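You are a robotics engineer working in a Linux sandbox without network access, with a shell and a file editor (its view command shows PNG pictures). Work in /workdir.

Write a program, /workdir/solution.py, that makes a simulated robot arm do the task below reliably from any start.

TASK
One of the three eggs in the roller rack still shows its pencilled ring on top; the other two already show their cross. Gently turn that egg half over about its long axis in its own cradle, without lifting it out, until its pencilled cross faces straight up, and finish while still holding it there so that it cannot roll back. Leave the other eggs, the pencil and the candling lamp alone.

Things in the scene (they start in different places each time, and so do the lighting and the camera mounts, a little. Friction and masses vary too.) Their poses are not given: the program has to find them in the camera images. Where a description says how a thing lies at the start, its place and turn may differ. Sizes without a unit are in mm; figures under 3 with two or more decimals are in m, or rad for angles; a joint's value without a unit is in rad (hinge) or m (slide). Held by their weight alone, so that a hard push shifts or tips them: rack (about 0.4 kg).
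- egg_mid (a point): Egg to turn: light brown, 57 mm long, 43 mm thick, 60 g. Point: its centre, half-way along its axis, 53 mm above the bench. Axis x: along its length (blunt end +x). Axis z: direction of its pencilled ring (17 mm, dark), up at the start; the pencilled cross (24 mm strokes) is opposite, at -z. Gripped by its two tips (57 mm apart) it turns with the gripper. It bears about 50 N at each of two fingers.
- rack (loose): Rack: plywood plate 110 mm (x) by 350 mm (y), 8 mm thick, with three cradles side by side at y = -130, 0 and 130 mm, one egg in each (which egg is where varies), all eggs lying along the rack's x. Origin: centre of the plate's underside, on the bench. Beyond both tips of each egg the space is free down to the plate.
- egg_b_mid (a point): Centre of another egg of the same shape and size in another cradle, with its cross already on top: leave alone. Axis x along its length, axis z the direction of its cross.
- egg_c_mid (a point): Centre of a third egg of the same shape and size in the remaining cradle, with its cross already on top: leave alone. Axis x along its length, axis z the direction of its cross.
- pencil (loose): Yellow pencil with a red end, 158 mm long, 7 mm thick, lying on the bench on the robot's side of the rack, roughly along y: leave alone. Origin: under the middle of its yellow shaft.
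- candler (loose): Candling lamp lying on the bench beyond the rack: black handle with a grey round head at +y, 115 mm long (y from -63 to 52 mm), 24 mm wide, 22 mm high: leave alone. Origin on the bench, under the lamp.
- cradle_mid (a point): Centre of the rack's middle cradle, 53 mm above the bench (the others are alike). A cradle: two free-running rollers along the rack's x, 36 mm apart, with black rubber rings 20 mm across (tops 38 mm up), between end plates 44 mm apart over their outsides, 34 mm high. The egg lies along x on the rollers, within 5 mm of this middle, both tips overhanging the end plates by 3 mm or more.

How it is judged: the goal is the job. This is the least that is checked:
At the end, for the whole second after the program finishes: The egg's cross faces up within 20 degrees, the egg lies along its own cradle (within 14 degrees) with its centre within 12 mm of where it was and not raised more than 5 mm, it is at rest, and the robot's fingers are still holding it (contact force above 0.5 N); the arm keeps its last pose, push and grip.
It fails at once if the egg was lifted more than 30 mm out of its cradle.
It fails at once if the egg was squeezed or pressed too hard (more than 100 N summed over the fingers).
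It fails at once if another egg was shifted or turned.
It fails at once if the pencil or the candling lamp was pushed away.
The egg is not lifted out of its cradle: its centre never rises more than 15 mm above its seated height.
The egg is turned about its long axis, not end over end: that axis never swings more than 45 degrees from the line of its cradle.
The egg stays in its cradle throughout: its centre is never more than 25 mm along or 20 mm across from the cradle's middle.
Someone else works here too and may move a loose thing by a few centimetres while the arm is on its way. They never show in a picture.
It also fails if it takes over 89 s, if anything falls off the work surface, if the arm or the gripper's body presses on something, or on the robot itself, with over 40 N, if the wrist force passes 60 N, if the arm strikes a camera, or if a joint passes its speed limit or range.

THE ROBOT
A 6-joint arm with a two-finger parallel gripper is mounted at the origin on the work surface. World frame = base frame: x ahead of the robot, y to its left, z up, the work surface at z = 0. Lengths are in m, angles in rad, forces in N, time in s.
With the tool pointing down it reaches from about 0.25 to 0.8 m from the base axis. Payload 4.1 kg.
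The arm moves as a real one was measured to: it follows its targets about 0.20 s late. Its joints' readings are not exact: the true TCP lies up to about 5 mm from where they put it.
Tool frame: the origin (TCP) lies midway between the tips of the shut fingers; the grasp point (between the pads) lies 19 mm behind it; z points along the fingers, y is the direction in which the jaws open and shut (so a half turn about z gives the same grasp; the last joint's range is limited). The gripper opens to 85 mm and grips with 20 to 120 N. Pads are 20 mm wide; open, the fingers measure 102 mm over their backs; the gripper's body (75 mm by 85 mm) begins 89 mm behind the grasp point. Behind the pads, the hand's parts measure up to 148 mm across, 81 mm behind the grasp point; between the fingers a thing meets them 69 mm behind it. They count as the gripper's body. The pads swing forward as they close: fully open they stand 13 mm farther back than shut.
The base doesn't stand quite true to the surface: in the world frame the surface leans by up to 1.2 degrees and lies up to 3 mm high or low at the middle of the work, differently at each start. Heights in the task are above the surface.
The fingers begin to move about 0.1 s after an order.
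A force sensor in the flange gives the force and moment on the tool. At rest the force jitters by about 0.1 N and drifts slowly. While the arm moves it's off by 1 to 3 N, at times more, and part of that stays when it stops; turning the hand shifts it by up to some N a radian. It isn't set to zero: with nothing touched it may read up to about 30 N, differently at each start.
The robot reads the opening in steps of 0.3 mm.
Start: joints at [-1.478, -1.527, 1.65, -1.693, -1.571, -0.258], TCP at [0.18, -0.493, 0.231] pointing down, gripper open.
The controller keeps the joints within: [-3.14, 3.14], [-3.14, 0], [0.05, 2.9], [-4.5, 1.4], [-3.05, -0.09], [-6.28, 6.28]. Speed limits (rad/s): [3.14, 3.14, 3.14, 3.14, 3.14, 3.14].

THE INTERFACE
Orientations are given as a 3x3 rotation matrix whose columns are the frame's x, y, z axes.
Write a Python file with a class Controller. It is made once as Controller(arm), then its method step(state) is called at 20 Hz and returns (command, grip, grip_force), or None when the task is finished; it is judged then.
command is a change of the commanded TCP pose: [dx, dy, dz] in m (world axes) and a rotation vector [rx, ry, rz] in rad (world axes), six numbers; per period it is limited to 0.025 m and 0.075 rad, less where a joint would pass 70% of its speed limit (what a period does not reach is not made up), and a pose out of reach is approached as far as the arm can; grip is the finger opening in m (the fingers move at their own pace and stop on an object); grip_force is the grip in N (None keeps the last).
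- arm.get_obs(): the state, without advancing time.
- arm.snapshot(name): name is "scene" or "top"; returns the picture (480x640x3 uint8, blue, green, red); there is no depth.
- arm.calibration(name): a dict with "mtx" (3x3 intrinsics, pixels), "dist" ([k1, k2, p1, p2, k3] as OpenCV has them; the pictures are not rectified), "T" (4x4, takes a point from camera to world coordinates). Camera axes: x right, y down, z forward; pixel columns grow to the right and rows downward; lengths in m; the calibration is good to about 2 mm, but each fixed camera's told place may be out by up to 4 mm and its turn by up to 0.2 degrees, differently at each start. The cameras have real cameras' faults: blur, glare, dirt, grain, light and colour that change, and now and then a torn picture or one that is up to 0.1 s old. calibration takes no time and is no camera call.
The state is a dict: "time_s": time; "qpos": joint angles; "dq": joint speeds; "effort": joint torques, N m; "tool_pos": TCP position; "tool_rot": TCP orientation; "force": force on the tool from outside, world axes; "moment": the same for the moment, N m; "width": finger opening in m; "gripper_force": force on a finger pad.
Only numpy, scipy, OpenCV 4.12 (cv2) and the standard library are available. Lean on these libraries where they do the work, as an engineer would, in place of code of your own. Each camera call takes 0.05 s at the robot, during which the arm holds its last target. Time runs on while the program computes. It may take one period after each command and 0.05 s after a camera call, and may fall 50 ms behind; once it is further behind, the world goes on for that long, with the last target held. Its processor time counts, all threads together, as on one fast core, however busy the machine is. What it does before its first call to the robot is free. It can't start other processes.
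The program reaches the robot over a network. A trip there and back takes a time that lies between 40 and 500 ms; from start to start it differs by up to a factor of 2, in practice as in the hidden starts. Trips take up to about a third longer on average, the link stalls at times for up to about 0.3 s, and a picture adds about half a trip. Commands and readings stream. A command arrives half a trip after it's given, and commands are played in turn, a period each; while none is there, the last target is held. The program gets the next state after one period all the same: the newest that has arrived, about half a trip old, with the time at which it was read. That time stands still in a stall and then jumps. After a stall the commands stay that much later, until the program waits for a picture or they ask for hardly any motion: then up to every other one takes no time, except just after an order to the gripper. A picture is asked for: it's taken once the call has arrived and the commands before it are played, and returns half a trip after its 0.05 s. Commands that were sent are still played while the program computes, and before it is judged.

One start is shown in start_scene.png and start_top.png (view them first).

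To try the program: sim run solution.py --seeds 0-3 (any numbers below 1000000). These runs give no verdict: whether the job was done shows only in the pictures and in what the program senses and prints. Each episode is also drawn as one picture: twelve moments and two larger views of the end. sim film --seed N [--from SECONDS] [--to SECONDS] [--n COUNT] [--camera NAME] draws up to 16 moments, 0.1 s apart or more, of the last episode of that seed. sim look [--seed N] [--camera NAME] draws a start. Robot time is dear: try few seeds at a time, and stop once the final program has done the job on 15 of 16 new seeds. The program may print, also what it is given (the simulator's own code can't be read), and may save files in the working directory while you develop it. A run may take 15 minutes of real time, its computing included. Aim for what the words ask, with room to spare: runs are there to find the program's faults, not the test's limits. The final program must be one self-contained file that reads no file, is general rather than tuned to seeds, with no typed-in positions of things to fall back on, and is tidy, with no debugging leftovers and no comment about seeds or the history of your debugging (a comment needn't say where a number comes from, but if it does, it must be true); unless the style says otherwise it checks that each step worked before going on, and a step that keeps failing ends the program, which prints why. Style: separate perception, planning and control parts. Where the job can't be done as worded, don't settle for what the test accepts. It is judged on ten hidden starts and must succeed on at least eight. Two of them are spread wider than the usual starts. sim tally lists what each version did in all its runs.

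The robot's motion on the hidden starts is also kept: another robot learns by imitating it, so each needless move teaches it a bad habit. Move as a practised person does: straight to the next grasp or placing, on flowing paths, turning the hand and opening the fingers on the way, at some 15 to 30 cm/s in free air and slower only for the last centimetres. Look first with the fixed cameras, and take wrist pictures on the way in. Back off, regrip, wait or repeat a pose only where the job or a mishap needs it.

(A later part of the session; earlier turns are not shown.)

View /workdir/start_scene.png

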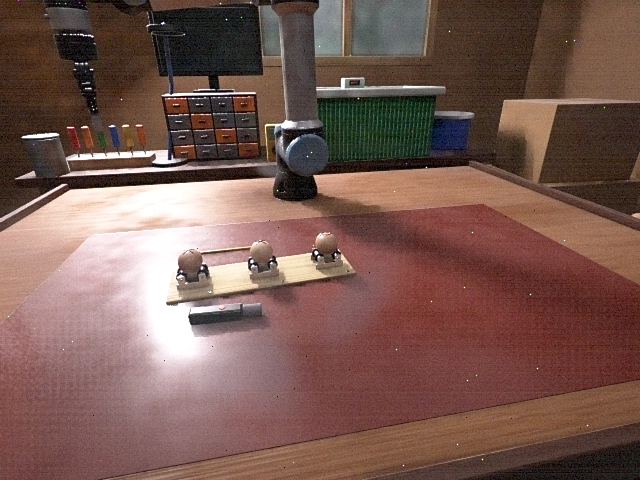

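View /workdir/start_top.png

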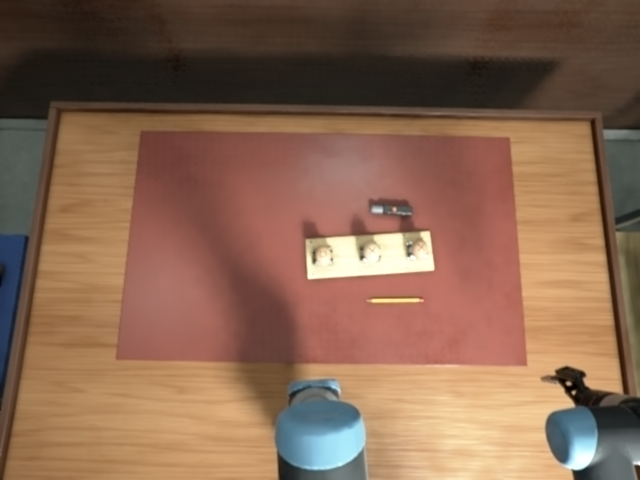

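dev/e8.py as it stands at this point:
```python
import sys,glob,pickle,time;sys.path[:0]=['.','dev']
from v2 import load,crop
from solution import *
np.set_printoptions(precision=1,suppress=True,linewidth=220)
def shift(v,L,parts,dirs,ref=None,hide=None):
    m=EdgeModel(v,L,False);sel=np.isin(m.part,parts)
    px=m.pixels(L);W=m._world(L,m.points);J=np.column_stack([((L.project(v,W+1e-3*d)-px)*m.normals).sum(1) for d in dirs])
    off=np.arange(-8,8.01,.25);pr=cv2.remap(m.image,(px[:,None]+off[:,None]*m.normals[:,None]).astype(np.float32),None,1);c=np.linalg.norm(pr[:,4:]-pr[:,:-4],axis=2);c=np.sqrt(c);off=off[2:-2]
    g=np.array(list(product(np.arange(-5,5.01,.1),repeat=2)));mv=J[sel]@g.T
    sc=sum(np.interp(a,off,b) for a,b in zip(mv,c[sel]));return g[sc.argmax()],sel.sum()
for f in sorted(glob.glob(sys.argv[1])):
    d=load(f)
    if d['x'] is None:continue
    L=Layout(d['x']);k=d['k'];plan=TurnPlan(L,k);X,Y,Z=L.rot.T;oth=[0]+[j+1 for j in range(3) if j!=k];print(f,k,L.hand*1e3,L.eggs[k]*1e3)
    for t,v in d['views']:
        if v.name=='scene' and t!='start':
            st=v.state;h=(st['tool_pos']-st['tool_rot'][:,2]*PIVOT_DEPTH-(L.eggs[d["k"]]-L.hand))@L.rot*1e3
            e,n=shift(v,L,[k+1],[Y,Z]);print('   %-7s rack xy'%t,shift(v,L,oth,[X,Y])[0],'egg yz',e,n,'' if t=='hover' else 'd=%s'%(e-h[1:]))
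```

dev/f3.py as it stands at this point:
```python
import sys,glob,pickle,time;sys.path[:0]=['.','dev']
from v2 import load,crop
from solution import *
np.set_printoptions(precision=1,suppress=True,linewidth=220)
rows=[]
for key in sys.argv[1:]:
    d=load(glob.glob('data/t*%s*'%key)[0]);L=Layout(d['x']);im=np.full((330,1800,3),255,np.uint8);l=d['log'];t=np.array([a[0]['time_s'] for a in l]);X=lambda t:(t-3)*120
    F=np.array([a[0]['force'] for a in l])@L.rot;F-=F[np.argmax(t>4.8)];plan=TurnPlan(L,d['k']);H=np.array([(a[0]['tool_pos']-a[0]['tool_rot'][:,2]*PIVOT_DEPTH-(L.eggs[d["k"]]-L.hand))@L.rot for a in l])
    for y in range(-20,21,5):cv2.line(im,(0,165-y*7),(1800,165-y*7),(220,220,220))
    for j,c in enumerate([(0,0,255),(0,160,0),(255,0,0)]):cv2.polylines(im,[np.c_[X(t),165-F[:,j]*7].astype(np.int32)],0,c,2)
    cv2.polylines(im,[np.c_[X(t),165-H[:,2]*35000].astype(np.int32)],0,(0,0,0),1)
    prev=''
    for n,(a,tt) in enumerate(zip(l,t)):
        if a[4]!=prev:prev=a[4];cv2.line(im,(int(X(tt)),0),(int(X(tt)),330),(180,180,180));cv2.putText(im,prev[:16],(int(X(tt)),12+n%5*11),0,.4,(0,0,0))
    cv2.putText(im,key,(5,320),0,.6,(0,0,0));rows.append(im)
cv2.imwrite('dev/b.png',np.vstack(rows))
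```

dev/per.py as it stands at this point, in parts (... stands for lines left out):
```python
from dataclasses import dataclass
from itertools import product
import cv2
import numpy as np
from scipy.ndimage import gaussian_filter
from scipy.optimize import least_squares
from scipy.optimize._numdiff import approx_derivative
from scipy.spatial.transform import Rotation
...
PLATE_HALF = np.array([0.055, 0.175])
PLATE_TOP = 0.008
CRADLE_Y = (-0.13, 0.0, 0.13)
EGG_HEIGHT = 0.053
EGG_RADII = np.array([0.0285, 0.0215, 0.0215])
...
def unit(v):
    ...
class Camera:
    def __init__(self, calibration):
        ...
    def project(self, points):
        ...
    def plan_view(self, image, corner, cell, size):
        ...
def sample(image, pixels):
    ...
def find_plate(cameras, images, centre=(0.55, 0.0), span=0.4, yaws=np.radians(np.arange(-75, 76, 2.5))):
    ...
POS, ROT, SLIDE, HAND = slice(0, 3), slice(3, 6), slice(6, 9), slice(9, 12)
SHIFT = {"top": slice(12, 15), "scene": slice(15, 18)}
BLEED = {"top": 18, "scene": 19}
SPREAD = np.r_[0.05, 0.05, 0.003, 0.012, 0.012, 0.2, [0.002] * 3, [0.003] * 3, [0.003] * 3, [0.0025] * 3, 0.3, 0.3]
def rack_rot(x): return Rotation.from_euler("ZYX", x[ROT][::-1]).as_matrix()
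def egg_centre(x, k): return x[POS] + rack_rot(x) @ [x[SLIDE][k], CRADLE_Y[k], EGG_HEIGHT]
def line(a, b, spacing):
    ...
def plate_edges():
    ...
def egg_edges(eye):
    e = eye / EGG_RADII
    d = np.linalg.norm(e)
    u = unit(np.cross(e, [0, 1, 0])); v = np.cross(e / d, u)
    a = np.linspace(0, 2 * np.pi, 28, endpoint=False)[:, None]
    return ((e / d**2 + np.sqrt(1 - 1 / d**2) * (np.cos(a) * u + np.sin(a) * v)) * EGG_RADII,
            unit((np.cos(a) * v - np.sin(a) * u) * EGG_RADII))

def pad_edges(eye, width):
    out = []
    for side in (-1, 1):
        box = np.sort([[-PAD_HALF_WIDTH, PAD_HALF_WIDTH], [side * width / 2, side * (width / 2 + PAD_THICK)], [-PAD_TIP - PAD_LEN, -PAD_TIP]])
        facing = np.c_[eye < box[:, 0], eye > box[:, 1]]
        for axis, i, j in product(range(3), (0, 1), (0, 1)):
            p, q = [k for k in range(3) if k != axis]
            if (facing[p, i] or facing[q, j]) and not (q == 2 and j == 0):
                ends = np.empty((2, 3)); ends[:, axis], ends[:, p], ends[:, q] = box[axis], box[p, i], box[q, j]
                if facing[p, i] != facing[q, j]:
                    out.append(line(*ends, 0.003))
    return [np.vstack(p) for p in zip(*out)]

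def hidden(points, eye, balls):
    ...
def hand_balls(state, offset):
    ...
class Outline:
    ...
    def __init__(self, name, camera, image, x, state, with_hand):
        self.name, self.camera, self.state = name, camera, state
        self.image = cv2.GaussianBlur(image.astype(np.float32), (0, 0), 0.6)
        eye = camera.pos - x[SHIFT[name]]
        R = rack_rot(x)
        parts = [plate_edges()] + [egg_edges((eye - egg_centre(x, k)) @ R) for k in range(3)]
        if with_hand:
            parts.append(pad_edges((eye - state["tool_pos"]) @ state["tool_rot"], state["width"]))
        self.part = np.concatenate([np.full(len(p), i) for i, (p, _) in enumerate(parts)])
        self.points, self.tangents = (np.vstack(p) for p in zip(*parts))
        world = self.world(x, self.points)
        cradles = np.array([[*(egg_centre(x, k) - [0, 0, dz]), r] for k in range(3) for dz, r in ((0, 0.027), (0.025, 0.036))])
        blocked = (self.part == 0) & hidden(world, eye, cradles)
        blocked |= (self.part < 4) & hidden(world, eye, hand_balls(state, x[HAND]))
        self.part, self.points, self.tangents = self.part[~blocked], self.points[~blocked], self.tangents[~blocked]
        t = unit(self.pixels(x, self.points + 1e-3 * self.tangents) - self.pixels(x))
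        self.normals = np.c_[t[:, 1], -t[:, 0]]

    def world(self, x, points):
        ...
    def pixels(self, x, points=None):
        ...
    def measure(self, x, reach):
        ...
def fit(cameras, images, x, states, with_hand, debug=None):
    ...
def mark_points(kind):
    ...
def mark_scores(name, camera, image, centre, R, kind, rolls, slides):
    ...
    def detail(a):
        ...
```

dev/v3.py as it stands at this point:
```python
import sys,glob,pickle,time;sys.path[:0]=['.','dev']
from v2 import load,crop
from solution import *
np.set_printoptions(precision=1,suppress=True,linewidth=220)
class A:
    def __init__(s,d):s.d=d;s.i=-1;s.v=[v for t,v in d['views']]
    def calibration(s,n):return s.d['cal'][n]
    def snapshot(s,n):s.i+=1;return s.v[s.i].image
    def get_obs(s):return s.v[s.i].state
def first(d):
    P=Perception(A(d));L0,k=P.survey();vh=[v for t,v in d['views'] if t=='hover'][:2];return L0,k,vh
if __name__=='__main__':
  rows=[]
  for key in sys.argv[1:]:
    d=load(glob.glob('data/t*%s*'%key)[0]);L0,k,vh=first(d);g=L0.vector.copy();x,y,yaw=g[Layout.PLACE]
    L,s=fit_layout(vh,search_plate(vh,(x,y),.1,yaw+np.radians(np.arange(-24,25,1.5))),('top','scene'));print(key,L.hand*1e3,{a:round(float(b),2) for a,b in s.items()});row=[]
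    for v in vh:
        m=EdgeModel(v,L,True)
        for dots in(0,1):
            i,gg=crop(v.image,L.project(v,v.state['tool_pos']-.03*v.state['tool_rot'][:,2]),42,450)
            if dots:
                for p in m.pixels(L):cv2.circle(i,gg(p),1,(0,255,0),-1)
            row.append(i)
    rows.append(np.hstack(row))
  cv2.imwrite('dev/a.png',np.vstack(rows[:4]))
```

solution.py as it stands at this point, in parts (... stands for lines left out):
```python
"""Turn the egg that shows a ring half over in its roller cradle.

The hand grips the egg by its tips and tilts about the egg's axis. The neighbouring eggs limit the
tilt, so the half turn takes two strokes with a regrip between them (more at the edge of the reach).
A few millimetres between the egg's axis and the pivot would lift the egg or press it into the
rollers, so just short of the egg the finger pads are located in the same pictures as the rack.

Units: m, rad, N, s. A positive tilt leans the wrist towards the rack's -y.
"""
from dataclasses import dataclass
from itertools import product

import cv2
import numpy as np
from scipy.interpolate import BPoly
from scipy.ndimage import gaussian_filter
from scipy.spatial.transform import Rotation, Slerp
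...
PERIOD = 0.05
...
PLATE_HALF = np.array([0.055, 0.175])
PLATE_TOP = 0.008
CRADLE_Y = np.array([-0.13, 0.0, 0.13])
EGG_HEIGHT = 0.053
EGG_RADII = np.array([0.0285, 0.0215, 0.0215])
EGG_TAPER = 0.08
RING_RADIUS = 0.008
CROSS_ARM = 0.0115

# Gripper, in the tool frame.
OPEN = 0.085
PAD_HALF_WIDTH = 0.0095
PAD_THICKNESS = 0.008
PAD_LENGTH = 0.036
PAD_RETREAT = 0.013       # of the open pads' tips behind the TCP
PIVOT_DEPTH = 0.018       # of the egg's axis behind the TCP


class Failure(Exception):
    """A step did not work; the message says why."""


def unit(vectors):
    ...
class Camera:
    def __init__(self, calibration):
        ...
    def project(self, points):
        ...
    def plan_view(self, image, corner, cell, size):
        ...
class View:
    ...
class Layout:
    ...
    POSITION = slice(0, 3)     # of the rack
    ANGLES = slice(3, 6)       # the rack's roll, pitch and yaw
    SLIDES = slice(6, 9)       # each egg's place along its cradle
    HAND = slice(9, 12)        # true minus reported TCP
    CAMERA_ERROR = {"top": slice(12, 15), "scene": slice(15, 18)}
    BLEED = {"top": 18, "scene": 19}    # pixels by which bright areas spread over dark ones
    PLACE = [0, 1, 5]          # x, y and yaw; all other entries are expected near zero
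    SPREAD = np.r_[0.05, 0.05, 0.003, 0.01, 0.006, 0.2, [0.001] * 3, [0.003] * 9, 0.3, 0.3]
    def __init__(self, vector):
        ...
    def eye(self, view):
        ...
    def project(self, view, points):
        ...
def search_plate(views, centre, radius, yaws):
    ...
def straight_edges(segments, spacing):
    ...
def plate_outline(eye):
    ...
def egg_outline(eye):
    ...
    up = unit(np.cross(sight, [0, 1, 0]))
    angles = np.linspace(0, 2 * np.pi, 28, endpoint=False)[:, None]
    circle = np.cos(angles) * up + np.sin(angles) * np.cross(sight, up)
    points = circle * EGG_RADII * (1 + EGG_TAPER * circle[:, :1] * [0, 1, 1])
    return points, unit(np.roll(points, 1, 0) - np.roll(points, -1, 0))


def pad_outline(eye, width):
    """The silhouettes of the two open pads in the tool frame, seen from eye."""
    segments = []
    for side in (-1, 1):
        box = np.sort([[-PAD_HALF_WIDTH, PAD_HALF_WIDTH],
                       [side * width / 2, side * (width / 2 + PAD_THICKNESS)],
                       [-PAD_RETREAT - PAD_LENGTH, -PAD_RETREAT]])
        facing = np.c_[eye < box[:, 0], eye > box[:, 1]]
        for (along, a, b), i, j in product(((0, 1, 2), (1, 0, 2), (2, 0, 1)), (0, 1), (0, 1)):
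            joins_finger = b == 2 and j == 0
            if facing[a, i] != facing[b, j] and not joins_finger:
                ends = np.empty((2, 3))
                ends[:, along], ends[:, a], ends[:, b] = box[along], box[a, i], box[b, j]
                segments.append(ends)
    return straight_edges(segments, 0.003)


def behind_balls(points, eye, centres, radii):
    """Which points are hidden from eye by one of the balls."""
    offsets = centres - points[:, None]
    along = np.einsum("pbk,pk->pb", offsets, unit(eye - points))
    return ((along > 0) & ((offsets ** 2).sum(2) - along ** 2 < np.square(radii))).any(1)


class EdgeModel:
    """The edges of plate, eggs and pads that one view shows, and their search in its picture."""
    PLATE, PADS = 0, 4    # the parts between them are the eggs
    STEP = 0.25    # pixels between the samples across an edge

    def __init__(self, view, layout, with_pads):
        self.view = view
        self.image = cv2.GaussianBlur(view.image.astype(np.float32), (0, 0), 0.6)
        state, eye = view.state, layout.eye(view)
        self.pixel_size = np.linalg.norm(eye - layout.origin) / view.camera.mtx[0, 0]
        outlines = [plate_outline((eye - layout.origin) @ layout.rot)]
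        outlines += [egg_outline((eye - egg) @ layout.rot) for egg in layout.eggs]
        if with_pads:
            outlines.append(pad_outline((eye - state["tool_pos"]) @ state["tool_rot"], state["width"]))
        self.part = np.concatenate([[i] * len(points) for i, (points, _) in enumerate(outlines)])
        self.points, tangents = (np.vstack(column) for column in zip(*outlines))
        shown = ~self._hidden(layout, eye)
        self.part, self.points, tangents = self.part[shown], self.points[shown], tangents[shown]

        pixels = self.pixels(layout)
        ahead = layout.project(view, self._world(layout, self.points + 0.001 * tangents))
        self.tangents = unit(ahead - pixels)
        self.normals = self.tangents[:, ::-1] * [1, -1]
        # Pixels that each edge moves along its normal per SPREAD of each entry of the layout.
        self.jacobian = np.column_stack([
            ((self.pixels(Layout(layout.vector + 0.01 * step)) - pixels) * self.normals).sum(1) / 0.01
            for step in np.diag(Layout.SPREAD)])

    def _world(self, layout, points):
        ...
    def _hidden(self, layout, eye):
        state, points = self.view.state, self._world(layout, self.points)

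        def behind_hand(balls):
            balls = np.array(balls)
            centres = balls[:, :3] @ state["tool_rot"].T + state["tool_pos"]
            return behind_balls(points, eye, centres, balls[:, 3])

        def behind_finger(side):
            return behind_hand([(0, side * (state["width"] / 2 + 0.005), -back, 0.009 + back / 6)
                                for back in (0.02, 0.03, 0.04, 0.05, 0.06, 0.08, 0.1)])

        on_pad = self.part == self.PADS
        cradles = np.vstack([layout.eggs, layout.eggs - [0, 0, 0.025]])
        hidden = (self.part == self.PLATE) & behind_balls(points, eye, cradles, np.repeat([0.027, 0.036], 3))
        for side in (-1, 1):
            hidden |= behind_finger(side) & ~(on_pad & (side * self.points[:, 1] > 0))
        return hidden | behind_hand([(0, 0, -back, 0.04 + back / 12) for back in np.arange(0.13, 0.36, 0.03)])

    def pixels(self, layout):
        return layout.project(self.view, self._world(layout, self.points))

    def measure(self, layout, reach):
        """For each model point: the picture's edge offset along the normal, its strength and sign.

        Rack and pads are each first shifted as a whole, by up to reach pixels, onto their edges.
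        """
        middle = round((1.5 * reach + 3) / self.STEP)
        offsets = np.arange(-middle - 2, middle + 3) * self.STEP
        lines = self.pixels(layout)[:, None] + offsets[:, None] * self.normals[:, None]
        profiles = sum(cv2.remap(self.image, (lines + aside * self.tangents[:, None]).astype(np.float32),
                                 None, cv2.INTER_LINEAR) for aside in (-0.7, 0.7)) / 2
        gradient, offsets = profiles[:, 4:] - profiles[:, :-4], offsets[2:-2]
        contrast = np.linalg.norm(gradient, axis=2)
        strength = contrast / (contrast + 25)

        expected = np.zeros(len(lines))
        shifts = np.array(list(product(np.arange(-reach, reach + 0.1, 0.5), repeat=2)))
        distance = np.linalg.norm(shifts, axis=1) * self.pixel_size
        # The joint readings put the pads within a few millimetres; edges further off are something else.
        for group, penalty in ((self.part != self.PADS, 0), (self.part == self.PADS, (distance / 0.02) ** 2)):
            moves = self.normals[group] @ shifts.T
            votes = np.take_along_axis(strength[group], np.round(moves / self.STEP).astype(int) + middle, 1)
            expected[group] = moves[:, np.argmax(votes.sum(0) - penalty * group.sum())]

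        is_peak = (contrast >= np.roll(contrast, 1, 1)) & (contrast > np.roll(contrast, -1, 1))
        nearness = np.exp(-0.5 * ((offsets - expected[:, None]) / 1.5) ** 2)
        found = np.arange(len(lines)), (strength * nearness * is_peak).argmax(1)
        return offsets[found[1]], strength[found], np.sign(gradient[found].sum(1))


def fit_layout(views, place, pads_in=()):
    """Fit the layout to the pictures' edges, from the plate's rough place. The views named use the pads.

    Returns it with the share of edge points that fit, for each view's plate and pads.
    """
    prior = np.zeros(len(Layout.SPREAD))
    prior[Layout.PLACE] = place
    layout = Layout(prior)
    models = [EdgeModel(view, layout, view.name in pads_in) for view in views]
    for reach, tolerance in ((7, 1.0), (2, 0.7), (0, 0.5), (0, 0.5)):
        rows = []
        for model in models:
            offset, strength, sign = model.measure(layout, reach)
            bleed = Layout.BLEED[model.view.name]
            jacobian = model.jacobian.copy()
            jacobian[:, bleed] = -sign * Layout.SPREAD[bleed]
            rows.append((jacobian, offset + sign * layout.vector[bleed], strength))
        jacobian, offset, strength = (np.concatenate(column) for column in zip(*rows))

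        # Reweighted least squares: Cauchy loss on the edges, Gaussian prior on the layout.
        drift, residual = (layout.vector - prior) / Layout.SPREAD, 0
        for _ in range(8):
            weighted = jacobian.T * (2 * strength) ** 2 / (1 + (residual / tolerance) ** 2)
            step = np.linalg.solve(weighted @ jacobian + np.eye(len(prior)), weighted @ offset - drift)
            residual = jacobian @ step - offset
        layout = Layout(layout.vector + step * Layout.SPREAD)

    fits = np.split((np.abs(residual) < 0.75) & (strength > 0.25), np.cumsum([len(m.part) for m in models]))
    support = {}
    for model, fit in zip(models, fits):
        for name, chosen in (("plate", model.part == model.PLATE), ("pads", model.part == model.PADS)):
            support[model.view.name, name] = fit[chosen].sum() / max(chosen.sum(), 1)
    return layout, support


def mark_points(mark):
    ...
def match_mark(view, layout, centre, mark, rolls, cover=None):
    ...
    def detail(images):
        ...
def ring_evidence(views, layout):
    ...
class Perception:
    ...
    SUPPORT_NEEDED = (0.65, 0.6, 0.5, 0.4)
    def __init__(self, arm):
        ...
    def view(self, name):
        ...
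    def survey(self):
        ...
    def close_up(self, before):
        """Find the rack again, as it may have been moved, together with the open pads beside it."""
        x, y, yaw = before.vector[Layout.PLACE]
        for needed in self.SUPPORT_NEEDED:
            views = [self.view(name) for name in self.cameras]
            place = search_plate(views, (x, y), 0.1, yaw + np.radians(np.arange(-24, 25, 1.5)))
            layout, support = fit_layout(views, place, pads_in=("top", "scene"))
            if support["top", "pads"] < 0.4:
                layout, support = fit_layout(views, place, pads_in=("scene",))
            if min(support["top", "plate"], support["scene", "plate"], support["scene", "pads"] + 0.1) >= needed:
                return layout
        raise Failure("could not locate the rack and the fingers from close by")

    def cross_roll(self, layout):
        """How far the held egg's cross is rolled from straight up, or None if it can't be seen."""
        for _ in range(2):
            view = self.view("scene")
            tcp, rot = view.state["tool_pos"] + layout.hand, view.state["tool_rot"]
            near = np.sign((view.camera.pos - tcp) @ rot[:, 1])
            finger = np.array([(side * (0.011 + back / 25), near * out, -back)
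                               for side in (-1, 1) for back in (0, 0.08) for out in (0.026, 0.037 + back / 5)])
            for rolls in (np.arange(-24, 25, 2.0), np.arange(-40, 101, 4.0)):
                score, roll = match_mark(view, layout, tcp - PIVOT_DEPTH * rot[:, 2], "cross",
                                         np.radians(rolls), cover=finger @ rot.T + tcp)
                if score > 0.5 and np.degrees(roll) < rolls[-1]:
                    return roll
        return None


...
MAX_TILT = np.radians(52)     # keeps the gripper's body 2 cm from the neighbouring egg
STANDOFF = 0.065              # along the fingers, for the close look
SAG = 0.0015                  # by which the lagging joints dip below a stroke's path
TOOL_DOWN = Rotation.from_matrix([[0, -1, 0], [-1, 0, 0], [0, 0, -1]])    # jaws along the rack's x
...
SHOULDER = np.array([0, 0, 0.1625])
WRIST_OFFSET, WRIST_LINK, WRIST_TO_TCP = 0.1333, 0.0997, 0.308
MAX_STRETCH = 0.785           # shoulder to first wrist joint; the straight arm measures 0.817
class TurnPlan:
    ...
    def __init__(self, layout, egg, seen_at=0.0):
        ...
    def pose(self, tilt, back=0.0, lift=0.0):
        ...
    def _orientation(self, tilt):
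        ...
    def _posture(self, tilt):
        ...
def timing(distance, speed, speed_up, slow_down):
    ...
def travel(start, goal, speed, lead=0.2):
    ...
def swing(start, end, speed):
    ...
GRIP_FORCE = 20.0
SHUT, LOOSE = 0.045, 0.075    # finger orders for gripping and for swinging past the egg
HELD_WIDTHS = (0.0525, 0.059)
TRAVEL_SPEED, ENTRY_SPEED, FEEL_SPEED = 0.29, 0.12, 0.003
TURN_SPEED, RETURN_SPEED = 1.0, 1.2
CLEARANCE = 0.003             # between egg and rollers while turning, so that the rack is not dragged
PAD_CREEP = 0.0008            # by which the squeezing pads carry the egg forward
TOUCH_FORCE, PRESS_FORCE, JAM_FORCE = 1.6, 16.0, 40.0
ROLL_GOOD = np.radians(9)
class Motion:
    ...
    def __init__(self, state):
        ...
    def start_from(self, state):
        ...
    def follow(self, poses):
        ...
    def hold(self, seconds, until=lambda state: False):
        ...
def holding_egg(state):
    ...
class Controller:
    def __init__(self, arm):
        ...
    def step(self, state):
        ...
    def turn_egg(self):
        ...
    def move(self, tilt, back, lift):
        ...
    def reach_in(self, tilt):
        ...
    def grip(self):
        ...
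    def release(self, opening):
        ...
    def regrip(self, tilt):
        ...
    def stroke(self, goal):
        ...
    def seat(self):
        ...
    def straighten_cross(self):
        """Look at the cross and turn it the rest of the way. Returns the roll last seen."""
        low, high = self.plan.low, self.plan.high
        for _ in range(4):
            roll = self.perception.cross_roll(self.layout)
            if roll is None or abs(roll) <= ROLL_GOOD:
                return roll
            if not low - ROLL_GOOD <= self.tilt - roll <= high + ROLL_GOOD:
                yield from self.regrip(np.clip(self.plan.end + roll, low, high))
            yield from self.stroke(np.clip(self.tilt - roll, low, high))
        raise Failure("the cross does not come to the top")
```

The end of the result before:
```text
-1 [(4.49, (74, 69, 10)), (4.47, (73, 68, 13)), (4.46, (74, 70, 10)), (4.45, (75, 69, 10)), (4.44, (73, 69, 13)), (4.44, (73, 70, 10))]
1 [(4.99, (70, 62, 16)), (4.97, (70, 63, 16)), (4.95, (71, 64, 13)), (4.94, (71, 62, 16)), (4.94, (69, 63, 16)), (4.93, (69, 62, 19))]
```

```bash
cd /workdir; python3 - <<'E'
s=open('solution.py').read()
def rep(a,b,n=1):
    global s
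    assert s.count(a)==n,(a,s.count(a));s=s.replace(a,b)
rep('''def pad_outline(eye, width):
    """The silhouettes of the two open pads in the tool frame, seen from eye."""
''','''def pad_edges(eye, width):
    """The silhouettes of the two open pads."""
''')
rep('''                segments.append(ends)
    return straight_edges(segments, 0.003)
''','''                segments.append(ends)
    return segments


def link_edges(eye):
    """The outer silhouettes of the links that carry the open fingers."""
    segments = []
    for side in (-1, 1):
        ends = LINK_BACK * [1, side, 1]
        normal = np.cross(ends[1] - ends[0], eye - ends[0])
        segments.append(ends + [LINK_HALF_WIDTH * np.sign(side * normal[0] * normal[1]), 0, 0])
    return segments


def hand_outline(view, eye):
    """The open hand's clearest edges in the tool frame. From above, the grey pads are too faint."""
    fingers = link_edges(eye) if view.name == "top" else pad_edges(eye, view.state["width"])
    flank = BODY_RADIUS * unit(np.cross(eye, [0, 0, 1]))
    body = [BODY_AXIS + flank, BODY_AXIS - flank]
    return straight_edges(fingers + body, 0.003)
''')
rep("PIVOT_DEPTH = 0.018 ","LINK_BACK = np.array([(0, 0.073, -0.105), (0, 0.067, -0.145)])\nLINK_HALF_WIDTH = 0.013\nBODY_AXIS = np.array([(0, 0, -0.17), (0, 0, -0.2)])\nBODY_RADIUS = 0.0375\nPIVOT_DEPTH = 0.018 ")
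rep('''        if with_pads:
            outlines.append(pad_outline((eye - state["tool_pos"]) @ state["tool_rot"], state["width"]))''','''        if with_hand:
            outlines.append(hand_outline(view, (eye - state["tool_pos"]) @ state["tool_rot"]))''')
s=s.replace("with_pads","with_hand").replace("PADS","HAND").replace("pads_in","hand_in").replace('"pads"','"hand"')
rep('''        on_pad = self.part == self.HAND
''','''        on_hand = self.part == self.HAND
        on_pad = on_hand & (self.points[:, 2] > -PAD_RETREAT - PAD_LENGTH)
''')
rep("hidden |= behind_finger(side) & ~(on_pad & (side * self.points[:, 1] > 0))","hidden |= behind_finger(side) & (~on_hand | on_pad & (side * self.points[:, 1] < 0))")
rep("return hidden | behind_hand([(0, 0, -back, 0.04 + back / 12) for back in np.arange(0.13, 0.36, 0.03)])","wrist = [(0, 0, -back, 0.04 + back / 12) for back in np.arange(0.13, 0.36, 0.03)]\n        return hidden | behind_hand(wrist) & ~on_hand")
rep("The edges of plate, eggs and pads","The edges of plate, eggs and hand")
rep("Rack and pads are each","Rack and hand are each");rep("put the pads within","put the hand within");rep("The views named use the pads","The views named use the hand");rep("each view's plate and pads","each view's plate and hand")
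rep("together with the open pads beside it","together with the open hand beside it")
rep("the finger pads are located","the hand is located")
rep("def cross_roll(self, layout):","def cross_roll(self, layout, egg):");rep("self.perception.cross_roll(self.layout)","self.perception.cross_roll(self.layout, self.egg)")
rep('''match_mark(view, layout, tcp - PIVOT_DEPTH * rot[:, 2], "cross",
                                         np.radians(rolls), cover=finger @ rot.T + tcp)''','''match_mark(view, layout, layout.eggs[egg], "cross", np.radians(rolls),
                                         cover=finger @ rot.T + tcp)''')
rep("How far the held egg's cross","How far the held and seated egg's cross")
open('solution.py','w').write(s)
s=open('dev/mk3.py').read().replace('pads_in','hand_in');open('dev/mk3.py','w').write(s)
s=open('dev/v3.py').read().replace("'data/t*%s*'%key)","'data/**/t*%s*'%key,recursive=True)").replace("-.03*v.state['tool_rot'][:,2]),42,450","-.08*v.state['tool_rot'][:,2]),70,450");open('dev/v3.py','w').write(s)
E
python3 dev/v3.py _7321 _6432 _4556 _2742 _4097 _6444 _1865 _3076 8168 8893 4767 4864
```

View /workdir/dev/a.png

```text
_7321 [-3.5  0.1  0.2] {('top', 'plate'): 0.72, ('top', 'hand'): 0.89, ('scene', 'plate'): 0.88, ('scene', 'hand'): 0.8}
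_6432 [-0.7  0.3  2.8] {('top', 'plate'): 0.99, ('top', 'hand'): 0.93, ('scene', 'plate'): 0.94, ('scene', 'hand'): 0.98}
_4556 [-2.3  0.3 -1.6] {('top', 'plate'): 0.71, ('top', 'hand'): 0.91, ('scene', 'plate'): 0.84, ('scene', 'hand'): 0.74}
_2742 [-2.6  0.7 -1.1] {('top', 'plate'): 1.0, ('top', 'hand'): 0.93, ('scene', 'plate'): 0.83, ('scene', 'hand'): 0.99}
_4097 [-2.5  1.8 -0.8] {('top', 'plate'): 1.0, ('top', 'hand'): 0.85, ('scene', 'plate'): 0.78, ('scene', 'hand'): 0.92}
_6444 [-1.3  0.7  0.1] {('top', 'plate'): 1.0, ('top', 'hand'): 0.67, ('scene', 'plate'): 0.93, ('scene', 'hand'): 0.98}
_1865 [-1.6  0.9  0.9] {('top', 'plate'): 1.0, ('top', 'hand'): 0.91, ('scene', 'plate'): 0.82, ('scene', 'hand'): 0.79}
_3076 [-1.9  1.6 -0.1] {('top', 'plate'): 1.0, ('top', 'hand'): 0.7, ('scene', 'plate'): 0.9, ('scene', 'hand'): 0.92}
8168 [-0.5  1.4 -0.4] {('top', 'plate'): 0.99, ('top', 'hand'): 0.8, ('scene', 'plate'): 0.79, ('scene', 'hand'): 0.84}
8893 [-2.4  0.5  0.8] {('top', 'plate'): 0.94, ('top', 'hand'): 0.98, ('scene', 'plate'): 0.85, ('scene', 'hand'): 0.99}
4767 [-2.3  1.2  0.5] {('top', 'plate'): 0.89, ('top', 'hand'): 0.65, ('scene', 'plate'): 0.88, ('scene', 'hand'): 0.97}
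4864 [-3.7  0.2 -0.7] {('top', 'plate'): 1.0, ('top', 'hand'): 0.93, ('scene', 'plate'): 0.93, ('scene', 'hand'): 0.85}
```

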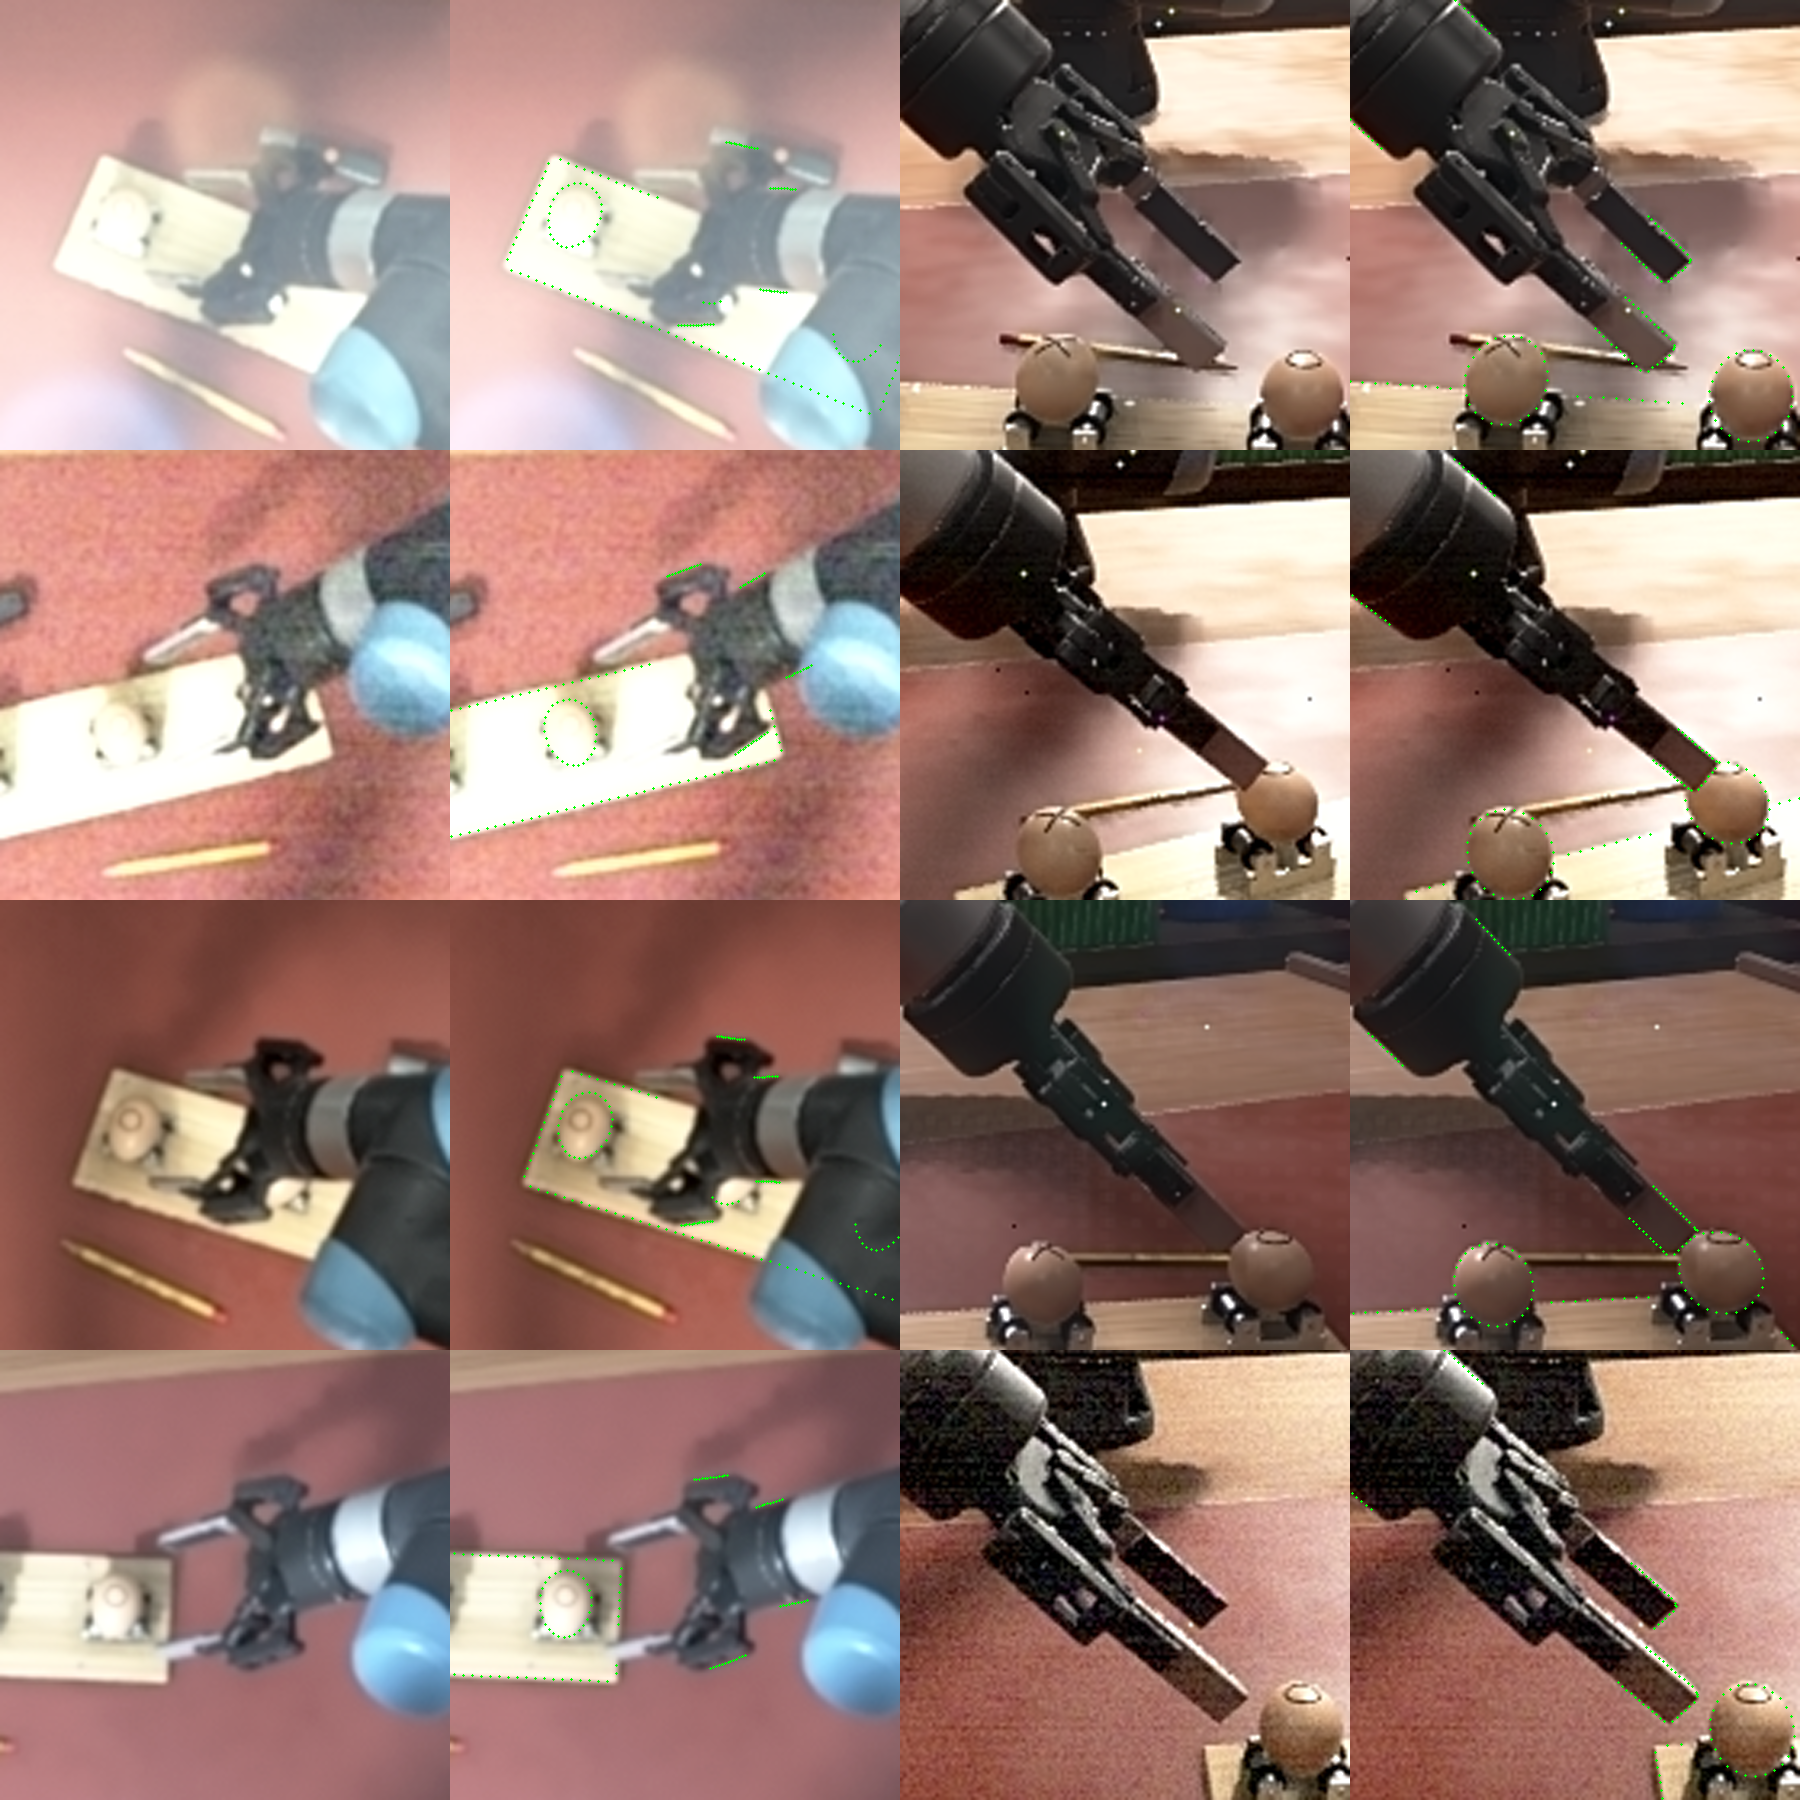

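```bash
cd /workdir; python3 - <<'E'
s=open('solution.py').read()
a="np.arange(0.13, 0.36, 0.03)]\n"
assert s.count(a)==1
s=s.replace(a,a+"        wrist += [(0, towards_base, -0.3, 0.06) for towards_base in (0.05, 0.1)]\n")
open('solution.py','w').write(s)
E
mv data/t3_* data/old/; python3 dev/mk3.py; sim run dev/t3.py --seeds 11; sim run dev/t3.py --seeds 13-17; python3 dev/e8.py 'data/t3_*'; python3 dev/f3.py $(ls data/t3_* | sed 's/.*_\([0-9]*\.pkl\)/_\1/')
```

View /workdir/dev/b.png

```text
seed 11: ran (16.78 s, 0.06 s of it while the program computed)
  peaks (forces smoothed over 0.04 s; joint_speed as a share of its limit): {'wrist_N': 4.14, 'joint_speed': 0.37}
  printed:
    fit t=0.4 [ 597.02  -89.72   -1.86   -5.     -5.65 -325.39] hand [0. 0. 0.] [0.98 0.   0.89 0.  ]
    ring [-1.16 -0.99  0.8 ]
    fit t=4.1 [ 598.82  -89.93   -2.36   -5.04   -7.52 -326.52] hand [-3.61  0.1   0.11] [0.97 0.91 0.88 0.76]
    seat 1.3
    seat 1.4
    cross 0.83 0
    Holding the egg with its cross 0 degrees from straight up.
    egg 2 tilts [ 45. -45. -45.] lift 1.4 defl [ 0.13 -0.09  0.11] t 14.7
    data/t3_1799226089_7321.pkl
seed 11 drawn, picture: /workdir/pics/film_18_11.png
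1 run
seed 13: ran (17.27 s, 0.29 s of it while the program computed)
  peaks (forces smoothed over 0.04 s; joint_speed as a share of its limit): {'wrist_N': 3.98, 'joint_speed': 0.37}
  printed:
    fit t=0.5 [ 705.12  -26.57   -1.23    2.12   -1.67 -166.48] hand [0. 0. 0.] [1.   0.   0.86 0.  ]
    ring [-1.53  1.4  -1.45]
    fit t=4.5 [ 706.54  -27.16   -2.62    3.71   -2.02 -167.12] hand [-2.23  1.25  0.67] [1.   0.98 0.83 0.92]
    seat 1.6
    seat 1.7
    cross 0.81 0
    Holding the egg with its cross 0 degrees from straight up.
    egg 1 tilts [ 45. -45. -45.] lift 1.7 defl [ 0.08 -0.07  0.1 ] t 15.1
    data/t3_1799226155_2546.pkl
seed 14: ran (17.07 s, 0.32 s of it while the program computed)
  peaks (forces smoothed over 0.04 s; joint_speed as a share of its limit): {'wrist_N': 5.67, 'joint_speed': 0.46}
  printed:
    fit t=0.6 [ 505.48 -135.28    0.37   -6.02   -7.75  254.01] hand [0. 0. 0.] [1.   0.   0.96 0.  ]
    ring [ 1.39 -1.39 -1.06]
    fit t=3.9 [ 507.2  -136.72   -0.32   -6.47   -8.84  255.54] hand [-2.34  2.54  0.69] [1.   0.89 0.93 0.71]
    seat 2.3
    seat 2.1
    cross 0.79 0
    Holding the egg with its cross 0 degrees from straight up.
    egg 0 tilts [ 45. -45. -45.] lift 2.1 defl [ 0.09 -0.15  0.27] t 14.6
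    data/t3_1799226151_122.pkl
seed 15: ran (8.8 s, 0.49 s of it while the program computed)
  peaks (forces smoothed over 0.04 s; joint_speed as a share of its limit): {'wrist_N': 0.84, 'joint_speed': 0.19}
  printed:
    fit t=0.6 [ 513.03  131.04   -1.45   16.02   -4.33 -316.79] hand [0. 0. 0.] [1.   0.   0.97 0.  ]
    ring [ 1.43 -1.37 -1.49]
    fit t=4.2 [481.04 136.43  -4.26   2.51  -0.06 -85.5 ] hand [-1.37  1.34  0.67] [0.24 0.87 0.32 0.93]
    fit t=5.0 [480.84 136.48  -4.3    2.     0.63 -84.49] hand [-1.5   1.41  0.57] [0.26 0.87 0.33 0.93]
    fit t=5.7 [480.76 136.37  -4.16   2.54  -0.22 -84.84] hand [-1.41  1.33  0.83] [0.25 0.87 0.33 0.93]
    fit t=6.4 [483.22 139.91 -10.6  -15.55   0.18 -87.55] hand [-1.52 -0.09  3.3 ] [0.23 0.89 0.33 0.94]
    Stopped: could not locate the rack and the fingers from close by.
    egg 0 tilts [ 45. -45.   0.] lift 0.0 defl [0.02 0.01 0.01] t 3.5
    data/t3_1799226137_2459.pkl
seed 16: ran (17.92 s, 0.3 s of it while the program computed)
  peaks (forces smoothed over 0.04 s; joint_speed as a share of its limit): {'wrist_N': 4.28, 'joint_speed': 0.37}
  printed:
    fit t=0.4 [ 539.14   30.78   -0.81   -5.99   -0.92 -107.67] hand [0. 0. 0.] [1.   0.   0.96 0.  ]
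    ring [-1.34  1.39 -1.34]
    fit t=4.1 [ 540.52   30.65   -0.41   -4.44   -1.8  -109.02] hand [-2.32  0.3  -1.87] [0.92 0.87 0.9  0.93]
    seat -0.4
    seat -0.4
    cross 0.72 -2
    Holding the egg with its cross 2 degrees from straight up.
    egg 1 tilts [ 45. -45. -45.] lift -0.4 defl [ 0.1  -0.12  0.08] t 15.8
    data/t3_1799226157_8423.pkl
seed 17: ran (17.24 s, 0.34 s of it while the program computed)
  peaks (forces smoothed over 0.04 s; joint_speed as a share of its limit): {'wrist_N': 5.13, 'joint_speed': 0.37}
  printed:
    fit t=0.5 [518.17 -92.65  -2.23  16.13  -2.59 -93.56] hand [0. 0. 0.] [1.   0.   0.84 0.  ]
    ring [-1.42 -1.46  1.75]
    fit t=4.3 [519.89 -93.98  -2.55  13.98  -1.74 -89.95] hand [-2.    1.79 -0.15] [0.91 0.63 0.85 0.97]
    seat 2.1
    seat 2.2
    cross 0.47 -22
    cross 0.28 96
    cross 0.27 -22
    cross 0.32 96
    Holding the egg after half a turn, but its cross could not be seen.
    egg 2 tilts [ 45. -45. -45.] lift 2.2 defl [ 0.09 -0.03  0.12] t 14.6
    data/t3_1799226184_8851.pkl
seed 13 drawn, picture: /workdir/pics/film_23_13.png
seed 14 drawn, picture: /workdir/pics/film_23_14.png
seed 15 drawn, picture: /workdir/pics/film_23_15.png
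seed 16 drawn, picture: /workdir/pics/film_23_16.png
seed 17 drawn, picture: /workdir/pics/film_23_17.png
5 run
data/t3_1799226089_7321.pkl 2 [-3.6  0.1  0.1] [640.2  33.6  50. ]
   hover   rack xy [-0. -0.] egg yz [-0.1 -1.6] 28 
   end     rack xy [-0. -0.] egg yz [-0.8 -5. ] 16 d=[-3.  -6.8]
   end     rack xy [-0. -0.] egg yz [-0.8 -4.9] 16 d=[-3.1 -6.9]
data/t3_1799226137_2459.pkl 0 [0. 0. 0.] [472.    6.8  49.5]
   hover   rack xy [-0. -0.] egg yz [-0.5  0.5] 28 
   hover   rack xy [-0. -0.] egg yz [-0.5  0.5] 28 
   hover   rack xy [-0. -0.] egg yz [-0.5  0.5] 28 
   hover   rack xy [-0. -0.] egg yz [-0.5  0.5] 28 
   end     rack xy [-0. -0.] egg yz [-0.5  0.5] 28 d=[ 45.4 -45.5]
data/t3_1799226151_122.pkl 0 [-2.3  2.5  0.7] [ 539.6 -262.3   53.5]
   hover   rack xy [-0. -0.] egg yz [-0. -0.] 28 
   end     rack xy [ 1.1 -0.2] egg yz [ 1.4 -3.5] 15 d=[ 0.2 -6.2]
   end     rack xy [ 1.1 -0.3] egg yz [-4.7 -2.8] 15 d=[-6.1 -5.7]
data/t3_1799226155_2546.pkl 1 [-2.2  1.2  0.7] [705.4 -27.2  50.4]
   hover   rack xy [-0. -0.] egg yz [ 0.8 -0.2] 28 
   end     rack xy [-0. -0.] egg yz [1.9 1.9] 17 d=[ 0.1 -0.1]
   end     rack xy [-0. -0.] egg yz [1.9 1.9] 17 d=[-0.  -0.4]
data/t3_1799226157_8423.pkl 1 [-2.3  0.3 -1.9] [540.6  30.9  52.6]
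   hover   rack xy [-0. -0.] egg yz [-0.7  1.3] 28 
   end     rack xy [-0. -0.] egg yz [-0.9  2.8] 18 d=[-2.8  2.8]
   end     rack xy [-0. -0.] egg yz [0.5 2.9] 18 d=[-1.6  2.7]
data/t3_1799226184_8851.pkl 2 [-2.   1.8 -0.2] [531.3  34.8  52.3]
   hover   rack xy [ 0.8 -0. ] egg yz [0.3 0.6] 28 
   end     rack xy [-0. -0.] egg yz [1.1 3.1] 19 d=[-1.3  0.4]
   end     rack xy [-0. -0.] egg yz [0.9 5. ] 19 d=[-1.6  2.2]
   end     rack xy [-0. -0.] egg yz [0.9 5. ] 19 d=[-1.6  2.2]
```

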